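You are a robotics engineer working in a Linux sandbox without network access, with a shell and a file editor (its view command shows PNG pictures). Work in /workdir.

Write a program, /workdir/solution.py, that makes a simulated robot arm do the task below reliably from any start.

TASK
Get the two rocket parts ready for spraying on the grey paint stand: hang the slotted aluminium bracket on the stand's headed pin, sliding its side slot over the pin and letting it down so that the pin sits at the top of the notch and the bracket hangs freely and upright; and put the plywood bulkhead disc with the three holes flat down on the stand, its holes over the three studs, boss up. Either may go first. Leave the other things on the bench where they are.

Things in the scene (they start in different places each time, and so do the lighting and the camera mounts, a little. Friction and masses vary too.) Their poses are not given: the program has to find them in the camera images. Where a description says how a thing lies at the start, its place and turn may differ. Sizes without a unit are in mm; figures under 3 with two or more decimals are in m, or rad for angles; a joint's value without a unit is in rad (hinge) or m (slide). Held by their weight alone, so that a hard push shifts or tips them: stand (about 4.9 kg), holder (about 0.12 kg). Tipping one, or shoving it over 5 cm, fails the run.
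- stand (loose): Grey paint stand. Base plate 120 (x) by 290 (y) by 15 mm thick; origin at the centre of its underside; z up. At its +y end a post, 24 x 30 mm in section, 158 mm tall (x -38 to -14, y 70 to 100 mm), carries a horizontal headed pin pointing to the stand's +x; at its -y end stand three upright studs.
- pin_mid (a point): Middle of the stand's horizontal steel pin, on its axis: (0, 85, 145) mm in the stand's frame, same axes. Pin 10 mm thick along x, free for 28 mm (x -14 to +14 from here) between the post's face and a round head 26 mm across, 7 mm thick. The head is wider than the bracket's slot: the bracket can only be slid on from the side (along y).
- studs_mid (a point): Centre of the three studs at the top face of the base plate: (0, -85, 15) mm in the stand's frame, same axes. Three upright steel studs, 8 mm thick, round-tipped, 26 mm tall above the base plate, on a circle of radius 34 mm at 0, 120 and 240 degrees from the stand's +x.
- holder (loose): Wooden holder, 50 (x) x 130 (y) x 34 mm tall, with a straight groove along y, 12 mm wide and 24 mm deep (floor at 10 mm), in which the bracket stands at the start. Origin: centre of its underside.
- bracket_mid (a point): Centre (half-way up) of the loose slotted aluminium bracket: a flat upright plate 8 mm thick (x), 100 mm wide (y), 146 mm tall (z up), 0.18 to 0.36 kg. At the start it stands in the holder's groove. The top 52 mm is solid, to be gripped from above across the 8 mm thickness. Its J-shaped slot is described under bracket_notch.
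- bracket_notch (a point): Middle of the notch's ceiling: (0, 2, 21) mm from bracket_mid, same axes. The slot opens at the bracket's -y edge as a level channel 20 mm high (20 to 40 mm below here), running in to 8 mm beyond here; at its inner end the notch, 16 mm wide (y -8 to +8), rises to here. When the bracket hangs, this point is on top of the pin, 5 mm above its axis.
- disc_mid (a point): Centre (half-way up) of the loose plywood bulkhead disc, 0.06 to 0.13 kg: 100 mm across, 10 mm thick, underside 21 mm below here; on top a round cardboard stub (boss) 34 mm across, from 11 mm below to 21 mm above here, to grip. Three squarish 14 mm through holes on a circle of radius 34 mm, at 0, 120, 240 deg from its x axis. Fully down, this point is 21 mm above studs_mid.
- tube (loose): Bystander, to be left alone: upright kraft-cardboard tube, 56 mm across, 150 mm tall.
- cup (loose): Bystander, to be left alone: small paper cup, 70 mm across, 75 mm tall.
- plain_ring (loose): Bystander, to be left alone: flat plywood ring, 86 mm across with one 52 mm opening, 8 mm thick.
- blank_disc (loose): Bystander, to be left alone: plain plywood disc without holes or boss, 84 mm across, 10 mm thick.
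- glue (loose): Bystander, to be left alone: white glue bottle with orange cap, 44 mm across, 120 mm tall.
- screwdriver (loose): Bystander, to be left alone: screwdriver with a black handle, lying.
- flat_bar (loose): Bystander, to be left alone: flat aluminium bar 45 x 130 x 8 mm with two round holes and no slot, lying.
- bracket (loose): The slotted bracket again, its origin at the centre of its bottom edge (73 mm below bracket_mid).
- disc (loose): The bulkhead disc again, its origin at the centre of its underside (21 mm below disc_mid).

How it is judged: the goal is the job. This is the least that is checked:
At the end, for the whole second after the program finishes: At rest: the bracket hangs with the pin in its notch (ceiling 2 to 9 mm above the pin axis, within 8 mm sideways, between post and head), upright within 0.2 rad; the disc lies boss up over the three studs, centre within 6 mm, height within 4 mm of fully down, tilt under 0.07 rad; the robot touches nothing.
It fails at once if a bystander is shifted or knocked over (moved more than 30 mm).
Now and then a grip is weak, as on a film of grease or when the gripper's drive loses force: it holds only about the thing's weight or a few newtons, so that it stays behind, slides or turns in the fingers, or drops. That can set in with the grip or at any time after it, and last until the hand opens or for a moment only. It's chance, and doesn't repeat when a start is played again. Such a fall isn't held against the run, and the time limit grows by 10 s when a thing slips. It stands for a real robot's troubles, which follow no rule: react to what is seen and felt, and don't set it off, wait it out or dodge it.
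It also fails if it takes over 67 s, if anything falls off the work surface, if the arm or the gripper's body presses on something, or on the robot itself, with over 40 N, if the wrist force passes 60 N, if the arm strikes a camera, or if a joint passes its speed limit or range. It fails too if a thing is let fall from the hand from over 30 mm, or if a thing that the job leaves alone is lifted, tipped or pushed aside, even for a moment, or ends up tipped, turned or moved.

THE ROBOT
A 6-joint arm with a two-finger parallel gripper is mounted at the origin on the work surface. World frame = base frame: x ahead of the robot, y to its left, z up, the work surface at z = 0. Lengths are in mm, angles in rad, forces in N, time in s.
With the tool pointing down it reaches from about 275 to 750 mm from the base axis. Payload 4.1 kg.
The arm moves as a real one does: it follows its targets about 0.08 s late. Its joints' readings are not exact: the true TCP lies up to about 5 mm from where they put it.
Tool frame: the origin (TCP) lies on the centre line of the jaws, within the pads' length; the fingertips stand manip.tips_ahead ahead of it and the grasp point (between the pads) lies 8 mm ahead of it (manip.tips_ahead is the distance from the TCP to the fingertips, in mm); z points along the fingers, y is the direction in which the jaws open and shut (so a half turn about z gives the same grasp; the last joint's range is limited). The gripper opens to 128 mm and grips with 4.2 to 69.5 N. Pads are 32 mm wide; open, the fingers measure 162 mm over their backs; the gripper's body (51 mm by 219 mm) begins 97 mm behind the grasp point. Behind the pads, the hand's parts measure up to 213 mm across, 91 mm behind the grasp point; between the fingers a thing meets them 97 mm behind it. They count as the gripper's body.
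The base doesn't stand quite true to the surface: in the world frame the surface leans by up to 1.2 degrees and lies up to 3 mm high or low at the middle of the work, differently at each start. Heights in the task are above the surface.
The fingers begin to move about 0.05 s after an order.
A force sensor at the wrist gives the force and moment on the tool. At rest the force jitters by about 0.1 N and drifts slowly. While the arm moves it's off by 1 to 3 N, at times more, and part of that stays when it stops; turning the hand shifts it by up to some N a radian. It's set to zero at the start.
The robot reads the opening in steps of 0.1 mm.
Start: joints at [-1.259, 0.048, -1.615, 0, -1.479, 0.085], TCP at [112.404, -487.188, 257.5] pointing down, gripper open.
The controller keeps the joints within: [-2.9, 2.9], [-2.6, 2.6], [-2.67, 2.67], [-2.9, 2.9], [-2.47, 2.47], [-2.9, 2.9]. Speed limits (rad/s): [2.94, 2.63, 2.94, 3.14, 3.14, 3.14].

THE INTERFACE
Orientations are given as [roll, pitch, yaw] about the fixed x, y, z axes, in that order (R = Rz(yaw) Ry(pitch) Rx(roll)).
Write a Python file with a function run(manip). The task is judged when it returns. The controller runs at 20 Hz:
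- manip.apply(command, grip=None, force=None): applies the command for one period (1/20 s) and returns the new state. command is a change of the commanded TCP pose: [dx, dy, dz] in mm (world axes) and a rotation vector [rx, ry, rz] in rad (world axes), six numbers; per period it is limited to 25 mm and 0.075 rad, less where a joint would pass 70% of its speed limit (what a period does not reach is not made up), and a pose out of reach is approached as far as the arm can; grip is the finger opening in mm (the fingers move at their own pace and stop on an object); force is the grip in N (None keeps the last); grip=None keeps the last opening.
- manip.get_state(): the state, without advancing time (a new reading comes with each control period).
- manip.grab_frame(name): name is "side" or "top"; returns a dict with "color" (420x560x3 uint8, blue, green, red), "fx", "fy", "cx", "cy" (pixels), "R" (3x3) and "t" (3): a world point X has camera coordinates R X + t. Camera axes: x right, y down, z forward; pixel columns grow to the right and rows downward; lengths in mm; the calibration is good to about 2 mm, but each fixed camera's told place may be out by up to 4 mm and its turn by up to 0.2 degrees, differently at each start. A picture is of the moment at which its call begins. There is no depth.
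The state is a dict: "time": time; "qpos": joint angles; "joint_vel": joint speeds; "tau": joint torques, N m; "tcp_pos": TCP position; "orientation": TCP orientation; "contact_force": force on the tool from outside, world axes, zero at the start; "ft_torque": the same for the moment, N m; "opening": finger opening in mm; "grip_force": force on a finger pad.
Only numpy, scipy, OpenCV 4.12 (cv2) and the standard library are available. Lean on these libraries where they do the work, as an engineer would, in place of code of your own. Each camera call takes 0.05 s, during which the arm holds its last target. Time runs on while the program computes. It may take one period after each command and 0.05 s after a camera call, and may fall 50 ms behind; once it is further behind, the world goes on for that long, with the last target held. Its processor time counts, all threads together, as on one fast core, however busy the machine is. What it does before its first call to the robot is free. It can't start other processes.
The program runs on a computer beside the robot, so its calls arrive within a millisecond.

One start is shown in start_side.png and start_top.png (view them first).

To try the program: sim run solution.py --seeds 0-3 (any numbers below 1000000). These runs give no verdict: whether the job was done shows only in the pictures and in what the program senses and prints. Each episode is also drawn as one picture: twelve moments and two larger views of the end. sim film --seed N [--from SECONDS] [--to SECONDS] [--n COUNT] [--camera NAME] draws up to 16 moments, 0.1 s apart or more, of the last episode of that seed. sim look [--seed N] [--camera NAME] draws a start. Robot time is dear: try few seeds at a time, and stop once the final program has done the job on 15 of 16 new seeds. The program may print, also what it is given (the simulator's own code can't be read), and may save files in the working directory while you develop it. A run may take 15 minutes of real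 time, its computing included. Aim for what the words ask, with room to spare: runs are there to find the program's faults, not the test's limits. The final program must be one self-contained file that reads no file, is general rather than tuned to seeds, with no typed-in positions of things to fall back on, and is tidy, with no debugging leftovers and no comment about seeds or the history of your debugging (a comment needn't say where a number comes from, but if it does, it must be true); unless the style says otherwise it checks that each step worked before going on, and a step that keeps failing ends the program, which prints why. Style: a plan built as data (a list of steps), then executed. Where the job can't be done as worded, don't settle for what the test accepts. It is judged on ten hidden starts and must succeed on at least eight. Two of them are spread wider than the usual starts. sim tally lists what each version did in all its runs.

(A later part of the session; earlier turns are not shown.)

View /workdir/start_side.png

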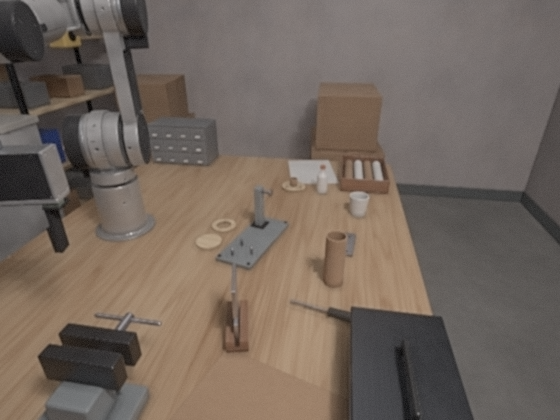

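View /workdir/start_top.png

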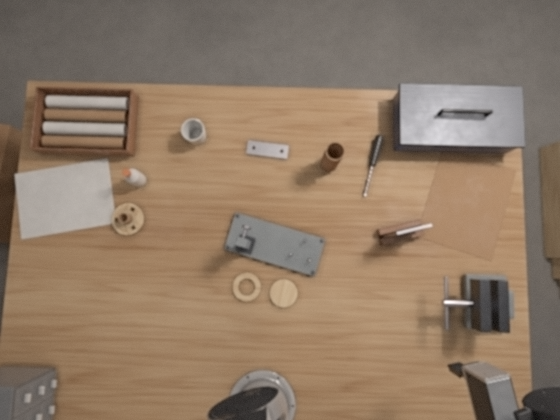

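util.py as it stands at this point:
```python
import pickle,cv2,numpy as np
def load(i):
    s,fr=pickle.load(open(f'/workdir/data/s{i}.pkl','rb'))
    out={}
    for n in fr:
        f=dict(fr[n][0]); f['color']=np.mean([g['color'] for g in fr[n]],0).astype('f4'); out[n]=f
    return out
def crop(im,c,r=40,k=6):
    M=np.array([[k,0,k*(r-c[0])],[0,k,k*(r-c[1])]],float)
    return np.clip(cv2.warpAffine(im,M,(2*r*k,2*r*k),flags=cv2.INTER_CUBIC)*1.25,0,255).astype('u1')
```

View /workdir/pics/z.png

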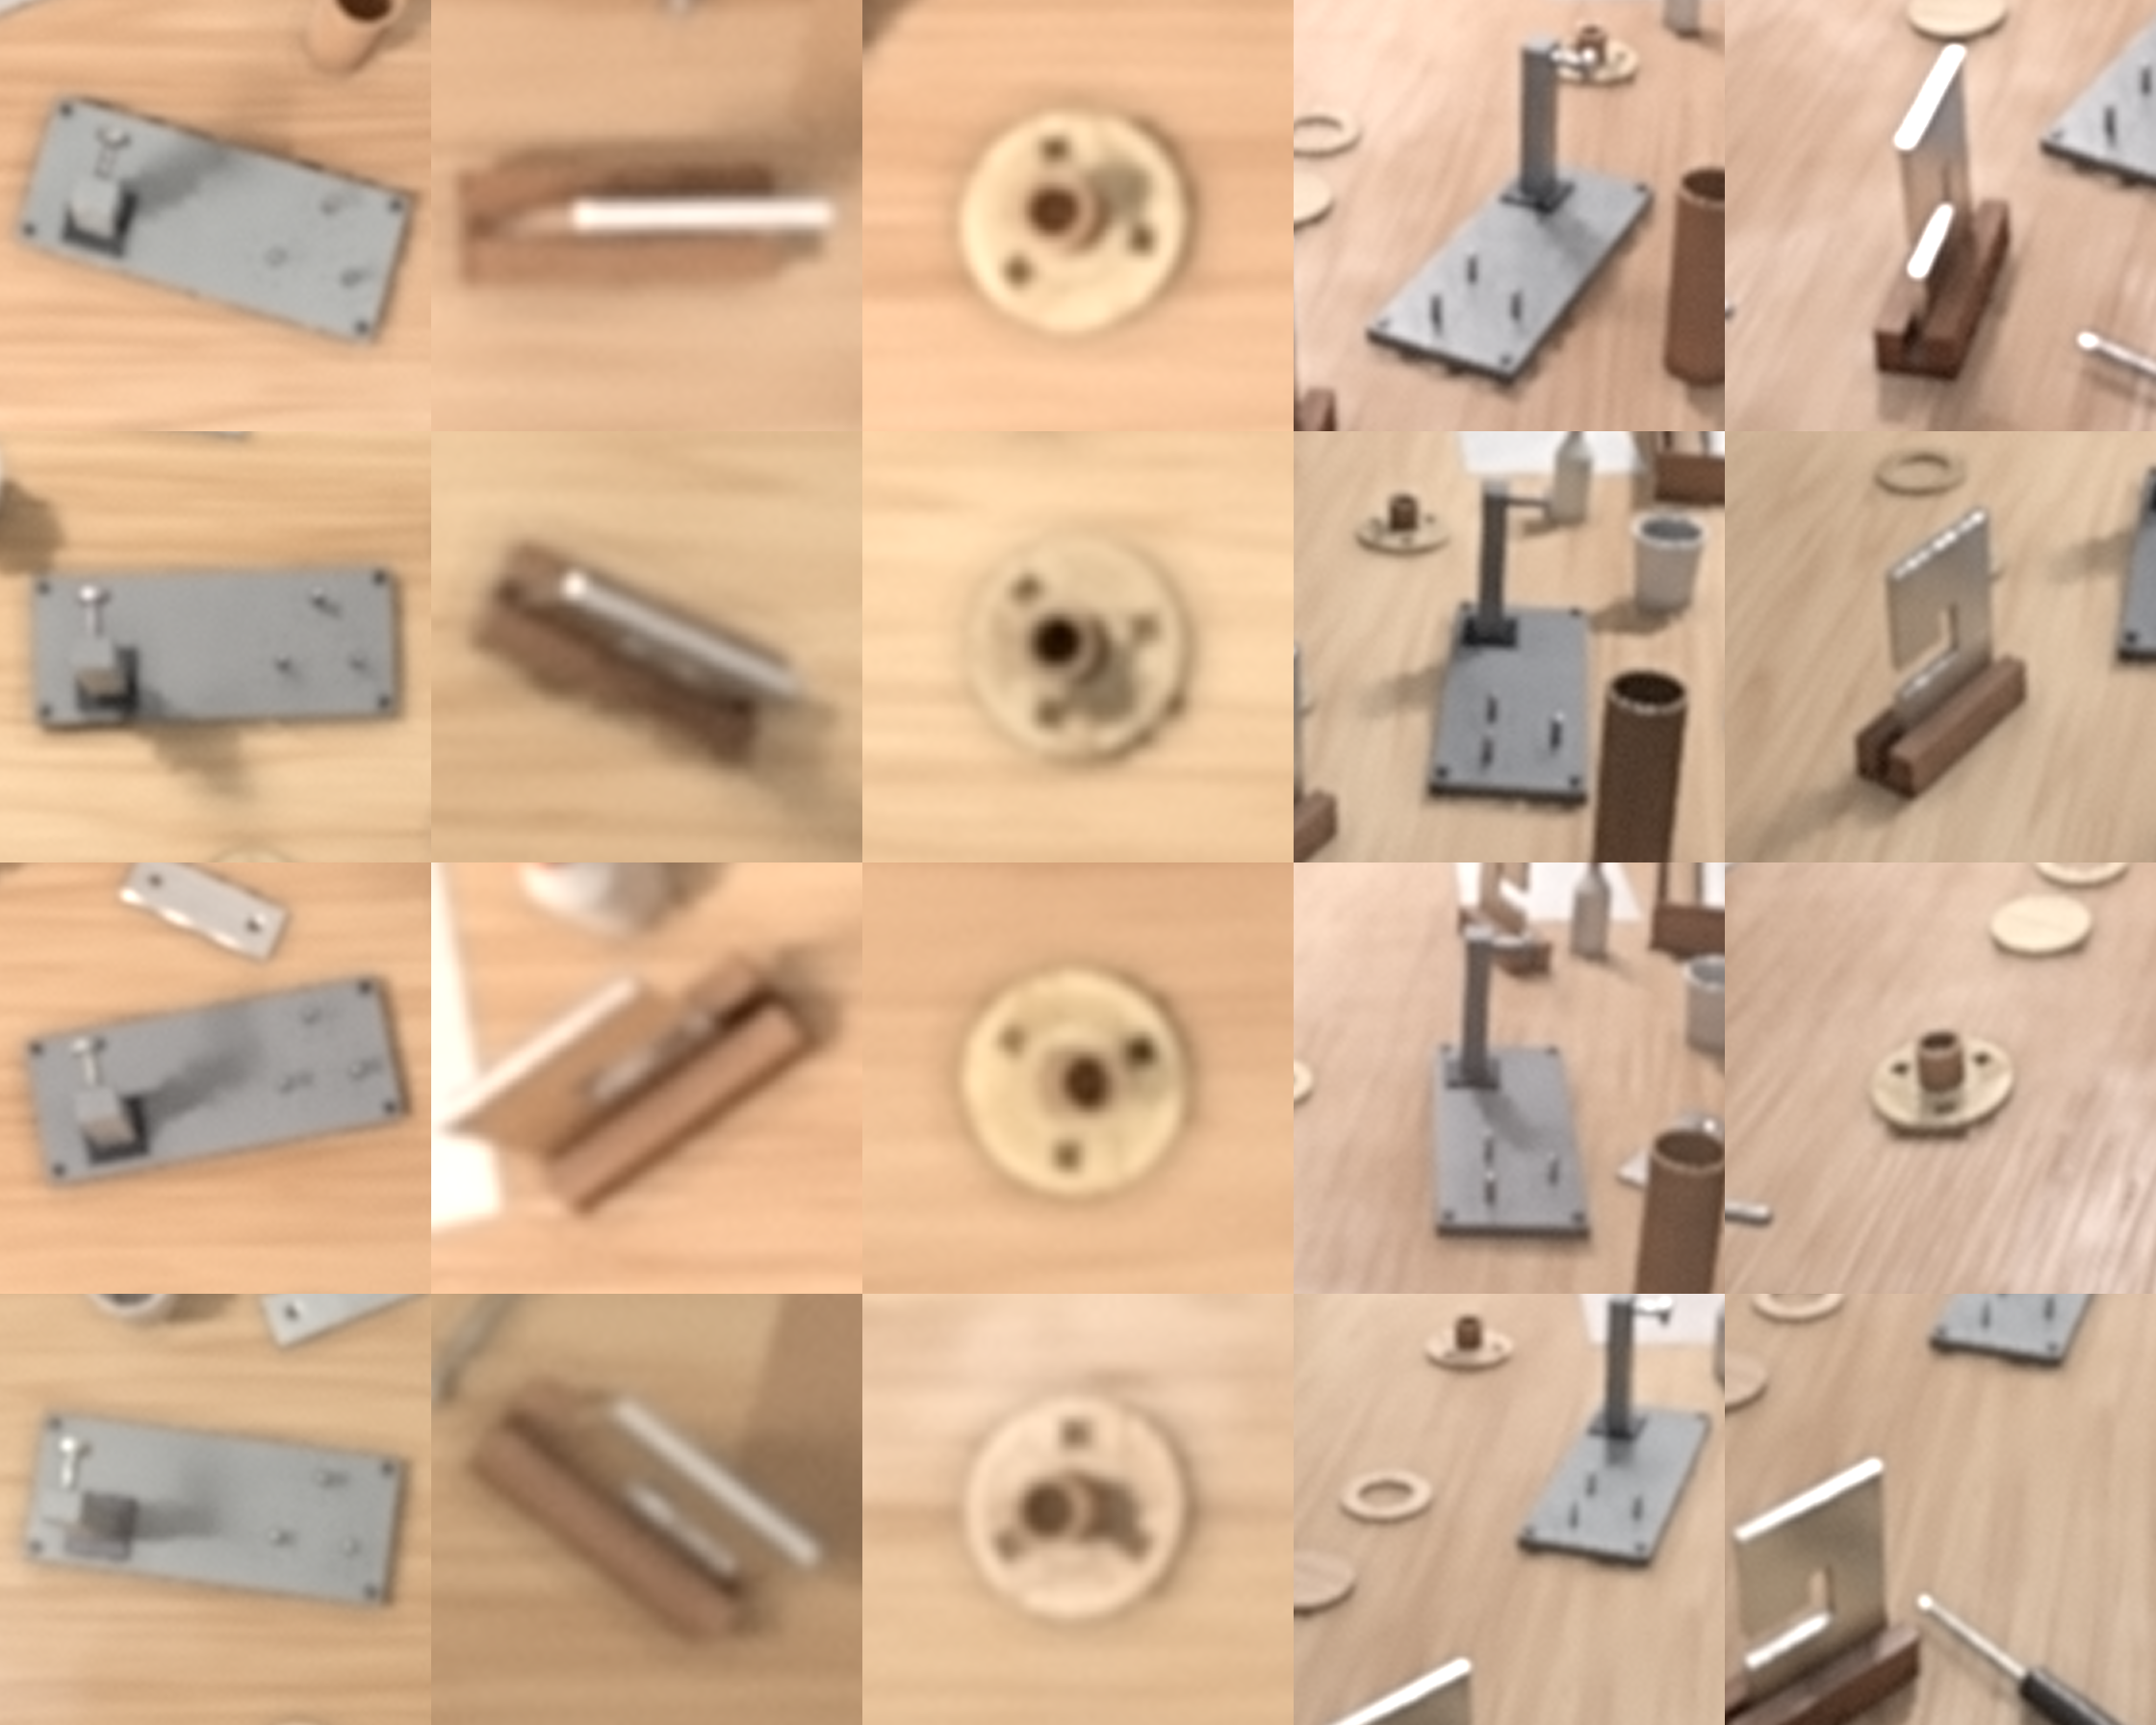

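```bash
cd /workdir; python3 - <<'E'
from util import *
rows=[]
for i in (0,5,6,8,9,13,18,22):
    im=load(i)['top']['color'][110:320,70:470]
    L=np.log(im+4); b,g,r=L[...,0],L[...,1],L[...,2]
    ch=[(L.mean(2)-3.5)/2,(r-b+.1)/1.1,(r-g+.05)/.6, ((r-g)-.42*(r-b))*4+.5]
    rows.append(np.hstack([im]+[np.repeat(np.clip(c*255,0,255)[...,None],3,2) for c in ch]))
cv2.imwrite('pics/z.png',np.vstack(rows).astype('u1'))
E
```

View /workdir/pics/z.png

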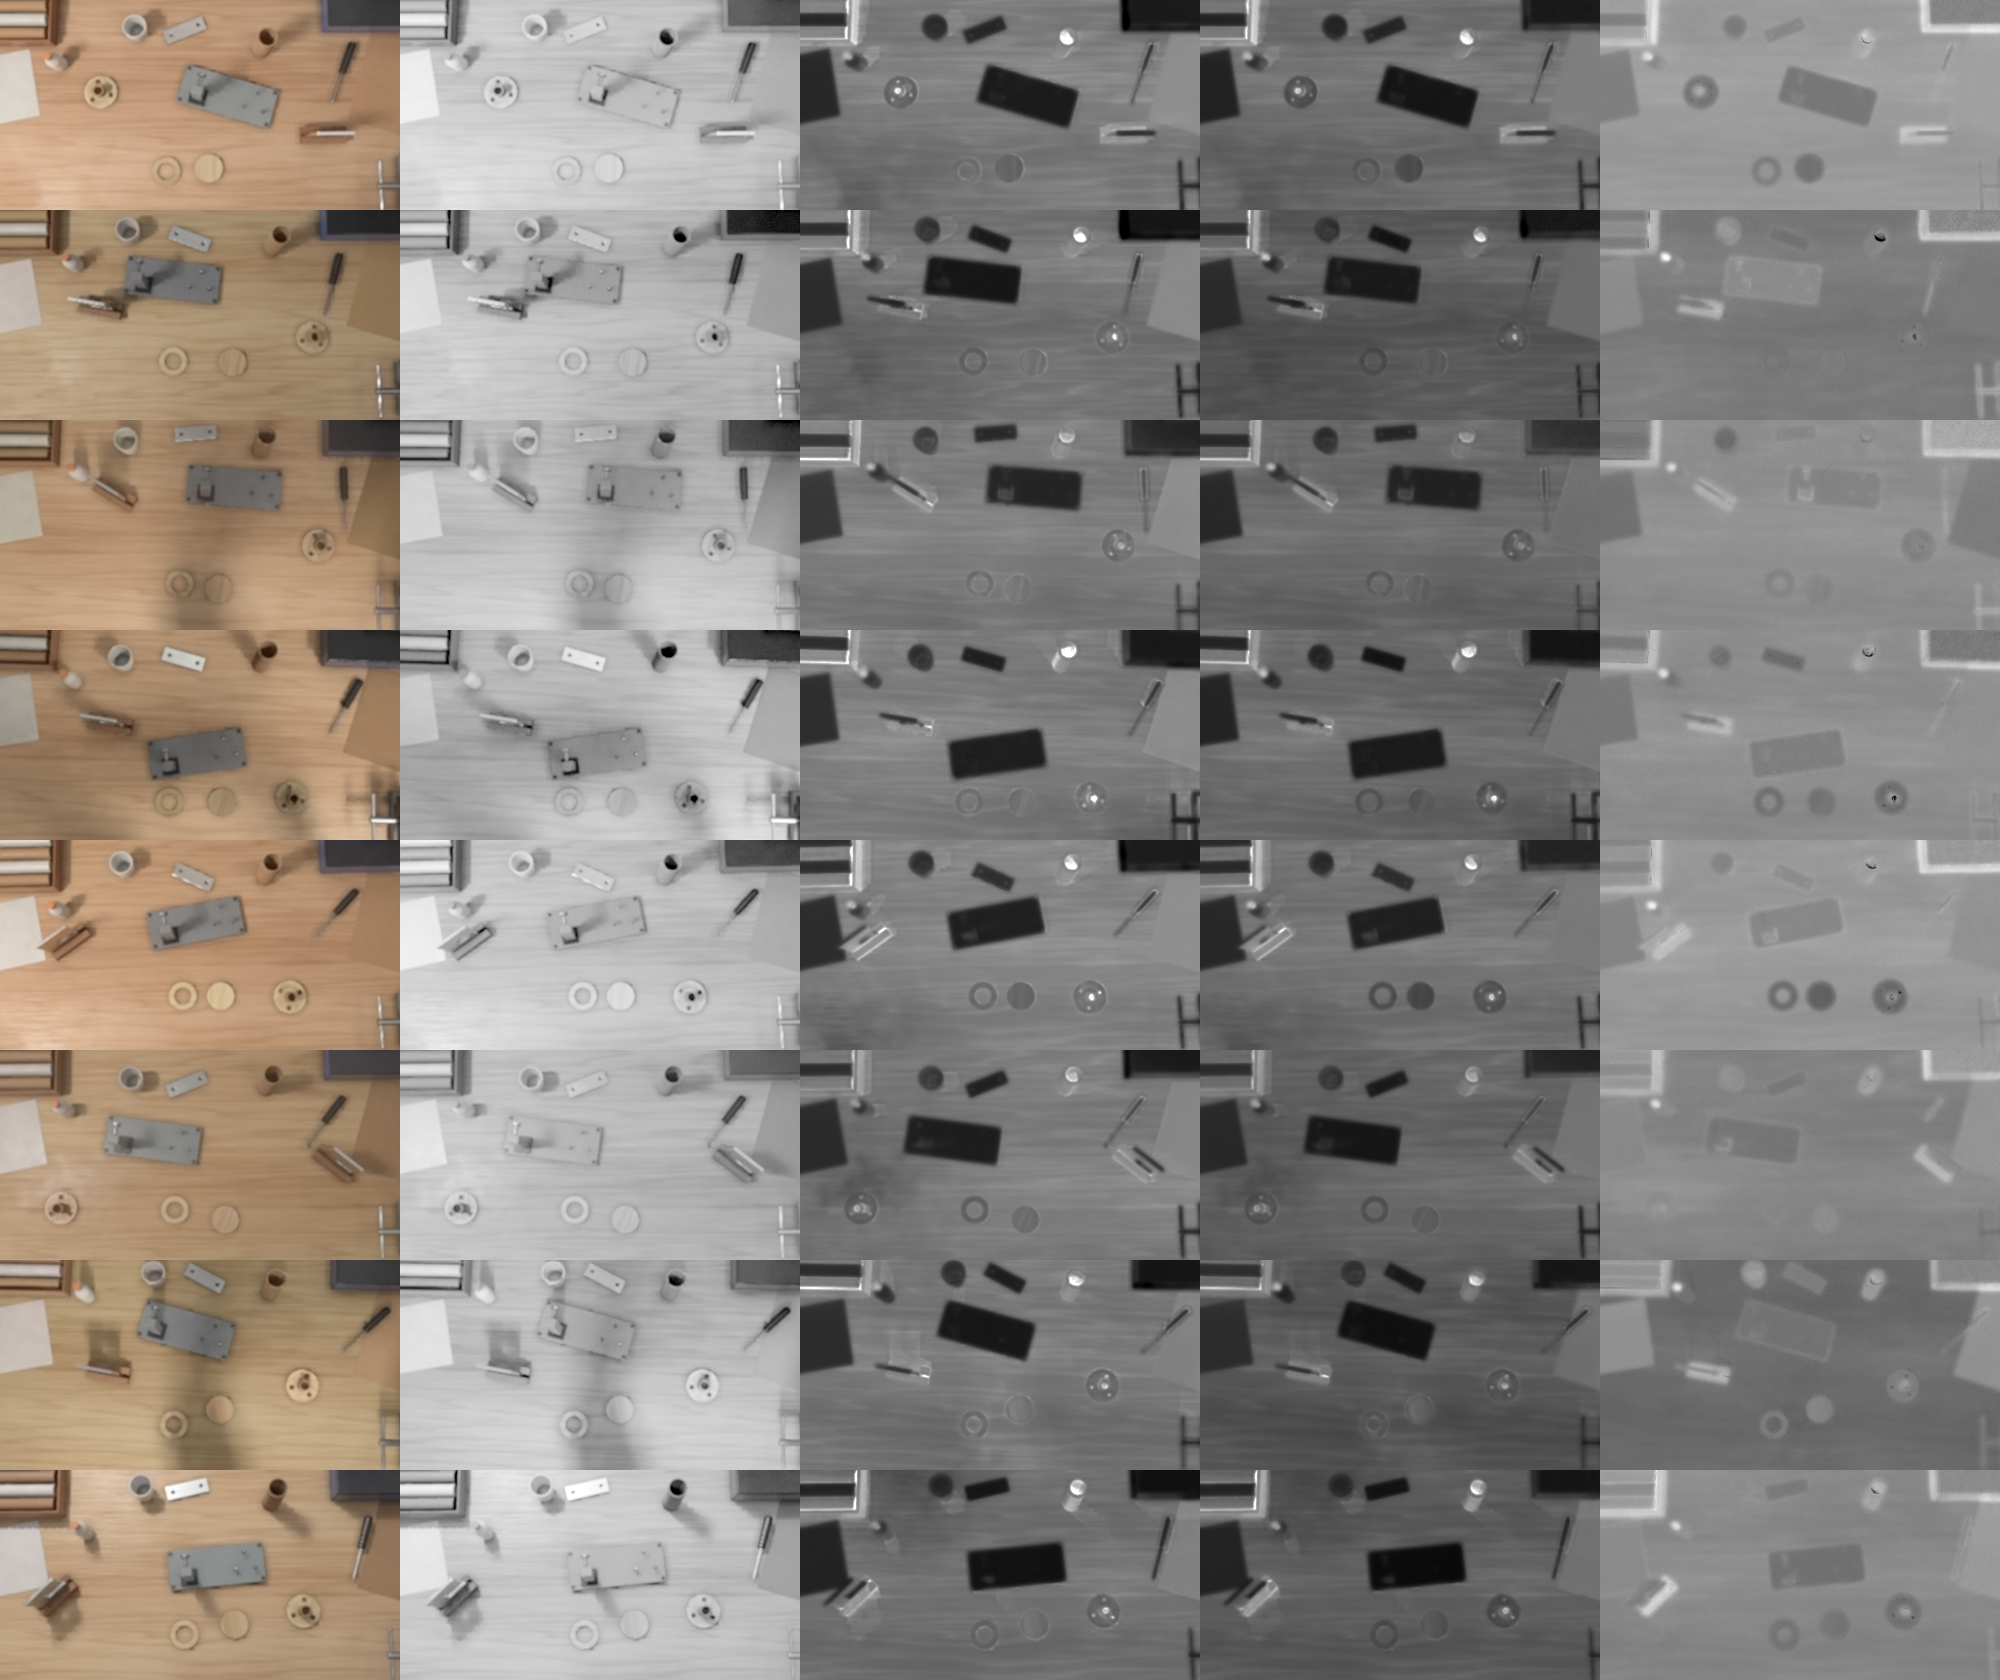

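```bash
cd /workdir; cat > vis.py <<'E'
import cv2
import numpy as np
from scipy.optimize import minimize
from scipy.spatial.transform import Rotation

cv2.setNumThreads(1)

SEARCH_X, SEARCH_Y, CELL = (200.0, 800.0), (-560.0, 560.0), 4.0


def rot_z(a):
    c, s = np.cos(a), np.sin(a)
    return np.array([[c, -s, 0], [s, c, 0], [0, 0, 1.0]])


def wrap(a, period=2 * np.pi):
    return (a + period / 2) % period - period / 2


class Bench:
    """The work surface: a plane through `point` with the given normal."""

    def __init__(self, point=(0, 0, 0), normal=(0, 0, 1)):
        self.point, self.normal = np.array(point, float), np.array(normal, float)
        self.tilt = Rotation.align_vectors([self.normal], [[0, 0, 1]])[0].as_matrix()

    def height(self, x, y):
        n, p = self.normal, self.point
        return p[2] - (n[0] * (x - p[0]) + n[1] * (y - p[1])) / n[2]

    def place(self, pose, local):
        """World points of `local` points of a thing standing at pose (x, y, yaw)."""
        x, y, yaw = pose
        return np.asarray(local, float) @ (self.tilt @ rot_z(yaw)).T + [x, y, self.height(x, y)]


class View:
    """A picture, averaged over frames, in channels that depend little on the lighting."""

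    def __init__(self, frames):
        f = frames[0]
        self.R, self.t = np.array(f["R"]), np.array(f["t"])
        self.focal, self.centre = np.array([f["fx"], f["fy"]]), np.array([f["cx"], f["cy"]])
        self.bgr = np.mean([g["color"] for g in frames], axis=0, dtype=np.float32)
        self.log = np.log(self.bgr + 6)
        b, g, r = cv2.split(self.log)
        light, warm, red = (b + g + r) / 3, r - b, r - g - 0.42 * (r - b)
        wood = lambda c: float(np.median(self.rectify(c, Bench(), 0)[::4, ::4]))
        self.channels = {
            "light": light,
            "grey": np.clip(1 - warm / wood(warm), 0, 1),
            "warm": warm,
            "red": np.clip((red - wood(red)) / 0.05, 0, 1),
            "orange": np.clip((red - wood(red)) / 0.15, 0, 1) * np.clip(2 + (light - wood(light)) / 0.3, 0, 1),
            "dark": np.clip((cv2.medianBlur(cv2.convertScaleAbs(light, alpha=45), 15) / np.float32(45) - light) / 0.4, 0, 1),
            "colour": cv2.merge([light, 1.5 * warm, 4 * red]),
        }

    def project(self, points):
        c = np.asarray(points) @ self.R.T + self.t
        return c[..., :2] / c[..., 2:] * self.focal + self.centre

    def sample(self, image, points):
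        uv = self.project(points).astype(np.float32).reshape(1, -1, 2)
        return cv2.remap(image, uv, None, cv2.INTER_CUBIC, borderMode=cv2.BORDER_REPLICATE)[0]

    def rectify(self, image, bench, z):
        """The level `z` above the bench as a map: rows along x, columns along y."""
        cells = np.array([[0, 0], [200, 0], [200, 100], [0, 100]], np.float32)
        corners = [bench.place((SEARCH_X[0] + CELL * i, SEARCH_Y[0] + CELL * j, 0), (0, 0, z)) for j, i in cells]
        H = cv2.getPerspectiveTransform(cells, self.project(corners).astype(np.float32))
        size = (int(np.ptp(SEARCH_Y) / CELL), int(np.ptp(SEARCH_X) / CELL))
        return cv2.warpPerspective(image, H, size, flags=cv2.INTER_LINEAR | cv2.WARP_INVERSE_MAP,
                                   borderMode=cv2.BORDER_REPLICATE)


def box(hx, hy):
    return lambda x, y: (abs(x) <= hx) & (abs(y) <= hy)


def ring(r0, r1):
    return lambda x, y: (np.hypot(x, y) >= r0) & (np.hypot(x, y) <= r1)


def holes(r):
    return lambda x, y: np.any([np.hypot(x - hx, y - hy) <= r for hx, hy in HOLES], axis=0)


def but(a, b):
    return lambda x, y: a(x, y) & ~b(x, y)


HOLES = 34 * np.array([(np.cos(a), np.sin(a)) for a in np.radians([0, 120, 240])])


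class Template:
    """Layers (channel, height, region that has it, region that lacks it), for a search over the whole bench."""

    def __init__(self, reach, yaws, layers):
        self.yaws, self.layers = yaws, layers
        n = int(np.ceil(reach / CELL))
        fine = (np.arange(3 * (2 * n + 1)) - 3 * n - 1) * CELL / 3
        gx, gy = np.meshgrid(fine, fine, indexing="ij")

        def kernel(region, yaw):
            c, s = np.cos(yaw), np.sin(yaw)
            k = cv2.resize(region(c * gx + s * gy, c * gy - s * gx).astype(np.float32), (2 * n + 1,) * 2,
                           interpolation=cv2.INTER_AREA)
            return k / k.sum()

        self.kernels = [[kernel(has, a) - kernel(lacks, a) for _, _, has, lacks in layers] for a in yaws]

    def search(self, view, bench):
        """Best pose and its score (0 to 1): the geometric mean of the layers' contrasts."""
        maps = [view.rectify(view.channels[c], bench, z) for c, z, _, _ in self.layers]
        best = (None, -1)
        for yaw, kernels in zip(self.yaws, self.kernels):
            score = np.prod([np.maximum(cv2.filter2D(m, -1, k), 0) for m, k in zip(maps, kernels)], axis=0)
            _, top, _, (j, i) = cv2.minMaxLoc(score)
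            if top > best[1]:
                best = (np.array([SEARCH_X[0] + CELL * i, SEARCH_Y[0] + CELL * j, yaw]), top)
        return best[0], best[1] ** (1 / len(maps))


STAND = Template(175, np.radians(np.arange(-90, 90, 6)),
                 [("grey", 15, box(58, 143), but(box(76, 161), box(62, 147)))])
BRACKET = Template(90, np.radians(np.arange(-90, 90, 5)),
                   [("red", 30, box(25, 65), but(box(42, 82), box(30, 70))),
                    ("grey", 156, box(4, 48), but(box(16, 62), box(7, 54)))])
DISC = Template(52, np.radians(np.arange(-60, 60, 10)),
                [("dark", 10, holes(6), but(ring(26, 46), holes(11))),
                 ("dark", 40, ring(0, 11), ring(44, 52))])
TUBE = Template(45, [0], [("warm", 150, ring(0, 22), ring(32, 44)), ("dark", 150, ring(0, 22), ring(32, 44))])
GLUE = Template(32, [0], [("orange", 112, ring(0, 8), ring(20, 30)), ("grey", 60, ring(0, 20), ring(28, 32))])


def outline(corners, gap, step=4.0, closed=True):
    """Pairs of points on both sides of a level outline."""
    corners = np.array(corners, float)
    a, b = [], []
    for p, q in zip(corners, np.roll(corners, -1, 0) if closed else corners[1:]):
        n = max(int(np.linalg.norm(q - p) / step), 1)
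        line = p + np.outer((np.arange(n) + 0.5) / n, q - p)
        out = np.cross(q - p, [0, 0, 1])
        out *= gap / np.linalg.norm(out)
        a.append(line - out)
        b.append(line + out)
    return np.vstack(a), np.vstack(b)


def rectangle(hx, hy, z):
    return [(hx, -hy, z), (hx, hy, z), (-hx, hy, z), (-hx, -hy, z)]


def circle(r, z, n, at=(0, 0)):
    return [(at[0] + r * np.cos(a), at[1] + r * np.sin(a), z) for a in np.arange(n) * 2 * np.pi / n]


def contrast(view, bench, pose, channel, pairs):
    v = view.sample(view.channels[channel], bench.place(pose, np.vstack(pairs)))
    return v[:len(v) // 2] - v[len(v) // 2:]


def edge_strength(view, bench, pose, pairs, scale):
    return np.tanh(np.linalg.norm(contrast(view, bench, pose, "colour", pairs), axis=1) / scale).mean()


def polish(score, pose, step=(2, 2, 0.03)):
    """The pose near `pose` with the highest score."""
    step = np.array(step)
    r = minimize(lambda u: -score(pose + u * step), np.zeros(3), method="Nelder-Mead",
                 options={"initial_simplex": np.vstack([np.zeros(3), np.eye(3)]), "xatol": 0.03, "fatol": 1})
    return pose + r.x * step


PLATE_EDGE = outline(rectangle(60, 145, 13), 2.5)
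TOP_SIDES = outline(rectangle(4, 50, 156), 3.5)
TOP_ENDS = (np.array([(x, s * 46, 156) for x in (-2, 0, 2) for s in (-1, 1)]),
            np.array([(x, s * 54, 156) for x in (-2, 0, 2) for s in (-1, 1)]))
HOLDER_EDGE = outline(rectangle(25, 65, 34), 2.5)
DISC_RIM = (np.array(circle(47, 10, 72)), np.array(circle(52, 10, 72)))
HOLE_EDGES = (np.vstack([circle(2.5, 8, 12, h) for h in HOLES]), np.vstack([circle(11, 10, 12, h) for h in HOLES]))


def fit_stand(view, bench, pose):
    return polish(lambda p: contrast(view, bench, p, "grey", PLATE_EDGE).mean(), pose)


def fit_bracket(view, bench, pose):
    def score(p):
        s = 0
        for pairs, w in ((TOP_SIDES, 1), (TOP_ENDS, 0.4)):
            s += w * (contrast(view, bench, p, "grey", pairs).mean() + 0.5 * np.tanh(contrast(view, bench, p, "light", pairs) / .5).mean())
        return s
    return polish(score, pose)


def fit_holder(view, bench, pose):
    return polish(lambda p: edge_strength(view, bench, p, HOLDER_EDGE, 0.5), pose)


def fit_disc(view, bench, pose):
    def hole_score(p):
        return np.tanh((contrast(view, bench, p, "warm", HOLE_EDGES) - contrast(view, bench, p, "light", HOLE_EDGES)) / 0.8).mean()
    return polish(hole_score, pose, (1.5, 1.5, 0.05))

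def fit_rim(view, bench, pose):
    return polish(lambda p: edge_strength(view, bench, p, DISC_RIM, 0.3) - (p[2]-pose[2])**2, pose)
E
cat > tv.py <<'E'
import pickle,time,sys
from vis import *
from util import crop
B=Bench(); tiles=[]
def tile(v,pose,polys,r,k,z):
    c=v.project(B.place(pose,(0,0,z))); im=crop(v.bgr,c,r,k)
    for ps,pl,col in polys:
        uv=(v.project(B.place(ps,pl))-c+r)*k
        cv2.polylines(im,[np.int32(uv*16)],True,col,1,cv2.LINE_AA,4)
    return im
for i in range(24):
    s,fr=pickle.load(open(f'data/s{i}.pkl','rb'))
    t=time.process_time()
    v=View(fr['top']); R=[T.search(v,B) for T in (STAND,BRACKET,DISC,TUBE,GLUE)]
    t1=time.process_time()
    st=fit_stand(v,B,R[0][0]); br=fit_bracket(v,B,R[1][0]); ho=fit_holder(v,B,br); di=fit_disc(v,B,R[2][0]); rim=fit_rim(v,B,di)
    print(i,'%.2f %.2f'%(t1-t,time.process_time()-t1),np.round([r[1] for r in R],2),st.round(2),br.round(2),(rot_z(-br[2])@(ho-br)).round(2),di.round(2),(rim-di)[:2].round(1),R[3][0][:2],R[4][0][:2])
    G=(0,255,0);Rr=(255,0,0)
    tiles.append(np.hstack([tile(v,br,[(br,rectangle(4,50,156),G),(ho,rectangle(25,65,34),Rr)],32,4,90),tile(v,di,[(rim,circle(50,10,40),Rr)]+[(di,circle(7,10,12,h),G) for h in HOLES],32,4,10)]))
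cv2.imwrite('pics/z.png',np.vstack([np.hstack(tiles[i:i+4]) for i in range(0,24,4)]))
E
python3 tv.py
```

View /workdir/pics/z.png

```text
0 0.32 0.02 [0.84 0.5  0.66 0.53 0.36] [ 5.8582e+02 -9.4710e+01 -2.9000e-01] [ 466.77 -372.77   -0.  ] [-0.99  2.67  0.02] [6.0133e+02 2.9334e+02 2.4000e-01] [-0.1 -0.8] [ 728. -196.] [688. 416.]
1 0.31 0.02 [0.8  0.6  0.63 0.46 0.43] [ 5.8539e+02 -1.8800e+00  2.7000e-01] [ 5.9005e+02 -2.6464e+02  4.0000e-01] [-2.77  4.26  0.01] [5.1601e+02 3.8023e+02 2.9000e-01] [ 0.6 -1. ] [ 764. -256.] [664. 416.]
2 0.30 0.02 [0.79 0.5  0.76 0.55 0.34] [ 5.8079e+02  8.8400e+00 -2.5000e-01] [ 5.6627e+02 -3.3870e+02  2.0000e-02] [ 2.65  1.78 -0.01] [536.48 409.12  -0.59] [-0.6 -1. ] [ 796. -212.] [672. 388.]
3 0.30 0.02 [0.77 0.53 0.7  0.41 0.33] [ 6.2728e+02 -1.3070e+01  5.0000e-02] [ 4.6888e+02 -2.5833e+02 -4.2000e-01] [-3.01 -4.17 -0.01] [484.25 294.9    0.76] [-1.3 -0.9] [ 728. -224.] [652. 372.]
4 0.30 0.01 [0.82 0.54 0.75 0.44 0.51] [ 6.0684e+02  2.2000e-01 -2.5000e-01] [ 5.4089e+02 -2.3644e+02 -3.6000e-01] [ 0.77 -4.94  0.01] [477.03 279.07   0.69] [-0.4 -0.8] [ 768. -216.] [704. 384.]
5 0.30 0.02 [0.88 0.56 0.64 0.51 0.52] [ 6.572e+02  7.492e+01 -1.300e-01] [ 5.7539e+02  2.9710e+02 -1.6000e-01] [-5.21 -4.42  0.05] [ 4.7526e+02 -3.4887e+02 -2.2000e-01] [-0.5  0.7] [ 756. -236.] [708. 372.]
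6 0.29 0.02 [0.7  0.37 0.65 0.31 0.39] [ 6.7830e+02 -1.1559e+02 -7.0000e-02] [ 6.5516e+02  2.5074e+02 -5.4000e-01] [-2.8  -4.09 -0.01] [ 5.0147e+02 -3.7394e+02  3.0000e-01] [0.8 0.8] [ 796. -196.] [712. 352.]
7 0.30 0.01 [0.79 0.52 0.76 0.44 0.38] [ 6.7774e+02  9.5400e+00 -1.7000e-01] [ 5.1064e+02 -3.4293e+02 -6.0000e-02] [-2.57  3.59 -0.05] [ 5.0487e+02  3.7736e+02 -4.9000e-01] [-0.6 -1.3] [ 772. -264.] [720. 336.]
8 0.31 0.02 [0.79 0.37 0.72 0.54 0.38] [ 4.9566e+02 -1.1220e+01  1.7000e-01] [ 5.8110e+02  2.5722e+02 -1.3000e-01] [-7.34 -3.6   0.04] [ 3.6972e+02 -3.0256e+02  2.4000e-01] [ 0. -2.] [ 796. -204.] [708. 368.]
9 0.30 0.02 [0.78 0.3  0.75 0.37 0.38] [6.3541e+02 7.5500e+00 1.6000e-01] [589.98 394.65   0.63] [-2.51  0.8  -0.01] [ 399.34 -273.83    0.92] [0.4 0.2] [ 780. -208.] [676. 416.]
10 0.29 0.02 [0.77 0.61 0.71 0.53 0.46] [ 5.2455e+02  4.6220e+01 -2.1000e-01] [ 565.9  -207.01    0.71] [-0.76 -6.28  0.01] [ 4.9223e+02  3.5880e+02 -4.4000e-01] [ 0.1 -1. ] [ 716. -244.] [652. 368.]
11 0.29 0.01 [0.78 0.41 0.81 0.56 0.47] [ 5.1821e+02 -4.4800e+01 -2.8000e-01] [ 3.5415e+02  4.2762e+02 -2.0000e-02] [ 2.29 -0.53  0.01] [ 4.5297e+02 -4.3194e+02 -1.3000e-01] [ 0.2 -0.1] [ 796. -208.] [720. 328.]
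12 0.29 0.01 [0.81 0.5  0.69 0.61 0.43] [ 6.897e+02 -1.471e+01 -1.900e-01] [ 5.2350e+02 -2.2667e+02 -5.0000e-02] [1.64 2.04 0.02] [5.9727e+02 2.0709e+02 4.2000e-01] [-0.7 -0.1] [ 796. -236.] [632. 364.]
13 0.29 0.02 [0.75 0.46 0.7  0.31 0.36] [ 5.9926e+02  1.4746e+02 -1.5000e-01] [ 525.59 -406.12   -0.68] [-0.58 -0.22  0.01] [ 3.9264e+02  4.3091e+02 -1.0000e-02] [ 0.7 -1.2] [ 764. -204.] [696. 412.]
14 0.29 0.01 [0.81 0.61 0.71 0.45 0.46] [ 5.7307e+02 -1.8710e+01  2.2000e-01] [4.4342e+02 2.2638e+02 3.2000e-01] [0.58 0.71 0.  ] [ 5.6743e+02 -3.8718e+02  8.0000e-02] [-0.8  1. ] [ 796. -240.] [708. 340.]
15 0.31 0.02 [0.73 0.48 0.7  0.3  0.49] [ 6.6126e+02  1.0914e+02 -2.8000e-01] [ 4.6589e+02  3.7636e+02 -7.0000e-02] [0.54 2.92 0.01] [ 486.13 -359.94    0.5 ] [-0.9  1.3] [ 752. -236.] [704. 380.]
16 0.29 0.02 [0.83 0.61 0.73 0.46 0.55] [ 6.2554e+02 -9.7800e+00 -9.0000e-02] [ 5.3247e+02 -2.5938e+02  3.1000e-01] [-1.26 -0.49 -0.  ] [465.29 328.19  -0.92] [ 0.2 -0.7] [ 768. -196.] [740. 356.]
17 0.30 0.02 [0.84 0.4  0.69 0.28 0.4 ] [ 5.0023e+02 -9.4880e+01 -8.0000e-02] [4.3599e+02 3.3692e+02 1.5000e-01] [-0.56 -3.39 -0.01] [ 454.48 -469.57   -0.85] [0.  0.8] [ 740. -204.] [664. 352.]
18 0.30 0.02 [0.85 0.6  0.73 0.43 0.51] [ 6.4071e+02  5.9670e+01 -2.5000e-01] [ 5.0157e+02  2.9893e+02 -1.4000e-01] [ 1.07 -6.68 -0.01] [ 4.7578e+02 -3.0169e+02 -3.8000e-01] [1.  0.6] [ 764. -200.] [740. 372.]
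19 0.30 0.02 [0.76 0.5  0.76 0.64 0.49] [ 4.8746e+02  7.9440e+01 -2.6000e-01] [ 4.8592e+02  3.4526e+02 -2.3000e-01] [ 0.44 -0.08  0.03] [ 3.8455e+02 -4.0012e+02 -2.0000e-02] [0.5 1. ] [ 796. -208.] [720. 376.]
20 0.32 0.01 [0.85 0.57 0.69 0.43 0.43] [ 6.8349e+02 -7.9220e+01  1.0000e-02] [4.4957e+02 3.0295e+02 1.7000e-01] [ 1.49 -0.38 -0.02] [ 480.35 -368.67   -1.02] [0.1 1. ] [ 796. -232.] [692. 384.]
21 0.33 0.02 [0.73 0.4  0.68 0.27 0.35] [ 5.0128e+02 -8.1910e+01 -2.5000e-01] [ 5.6908e+02  2.6714e+02 -4.7000e-01] [-2.68  1.51 -0.01] [ 6.3324e+02 -2.9297e+02  8.0000e-02] [-0.8  0. ] [ 760. -180.] [692. 388.]
22 0.32 0.01 [0.88 0.42 0.75 0.38 0.31] [ 5.7893e+02 -3.9370e+01  9.0000e-02] [499.95 436.55   0.77] [-8.75  2.74  0.12] [ 4.4322e+02 -2.9707e+02 -1.0000e-01] [-0.3  0.6] [ 780. -208.] [688. 356.]
23 0.32 0.02 [0.78 0.52 0.74 0.51 0.47] [ 6.8158e+02  1.1650e+01 -2.4000e-01] [ 5.8267e+02 -4.1429e+02 -2.2000e-01] [-2.71  3.95 -0.07] [4.7718e+02 2.8549e+02 4.2000e-01] [-0.4 -0.8] [ 756. -256.] [660. 348.]
```

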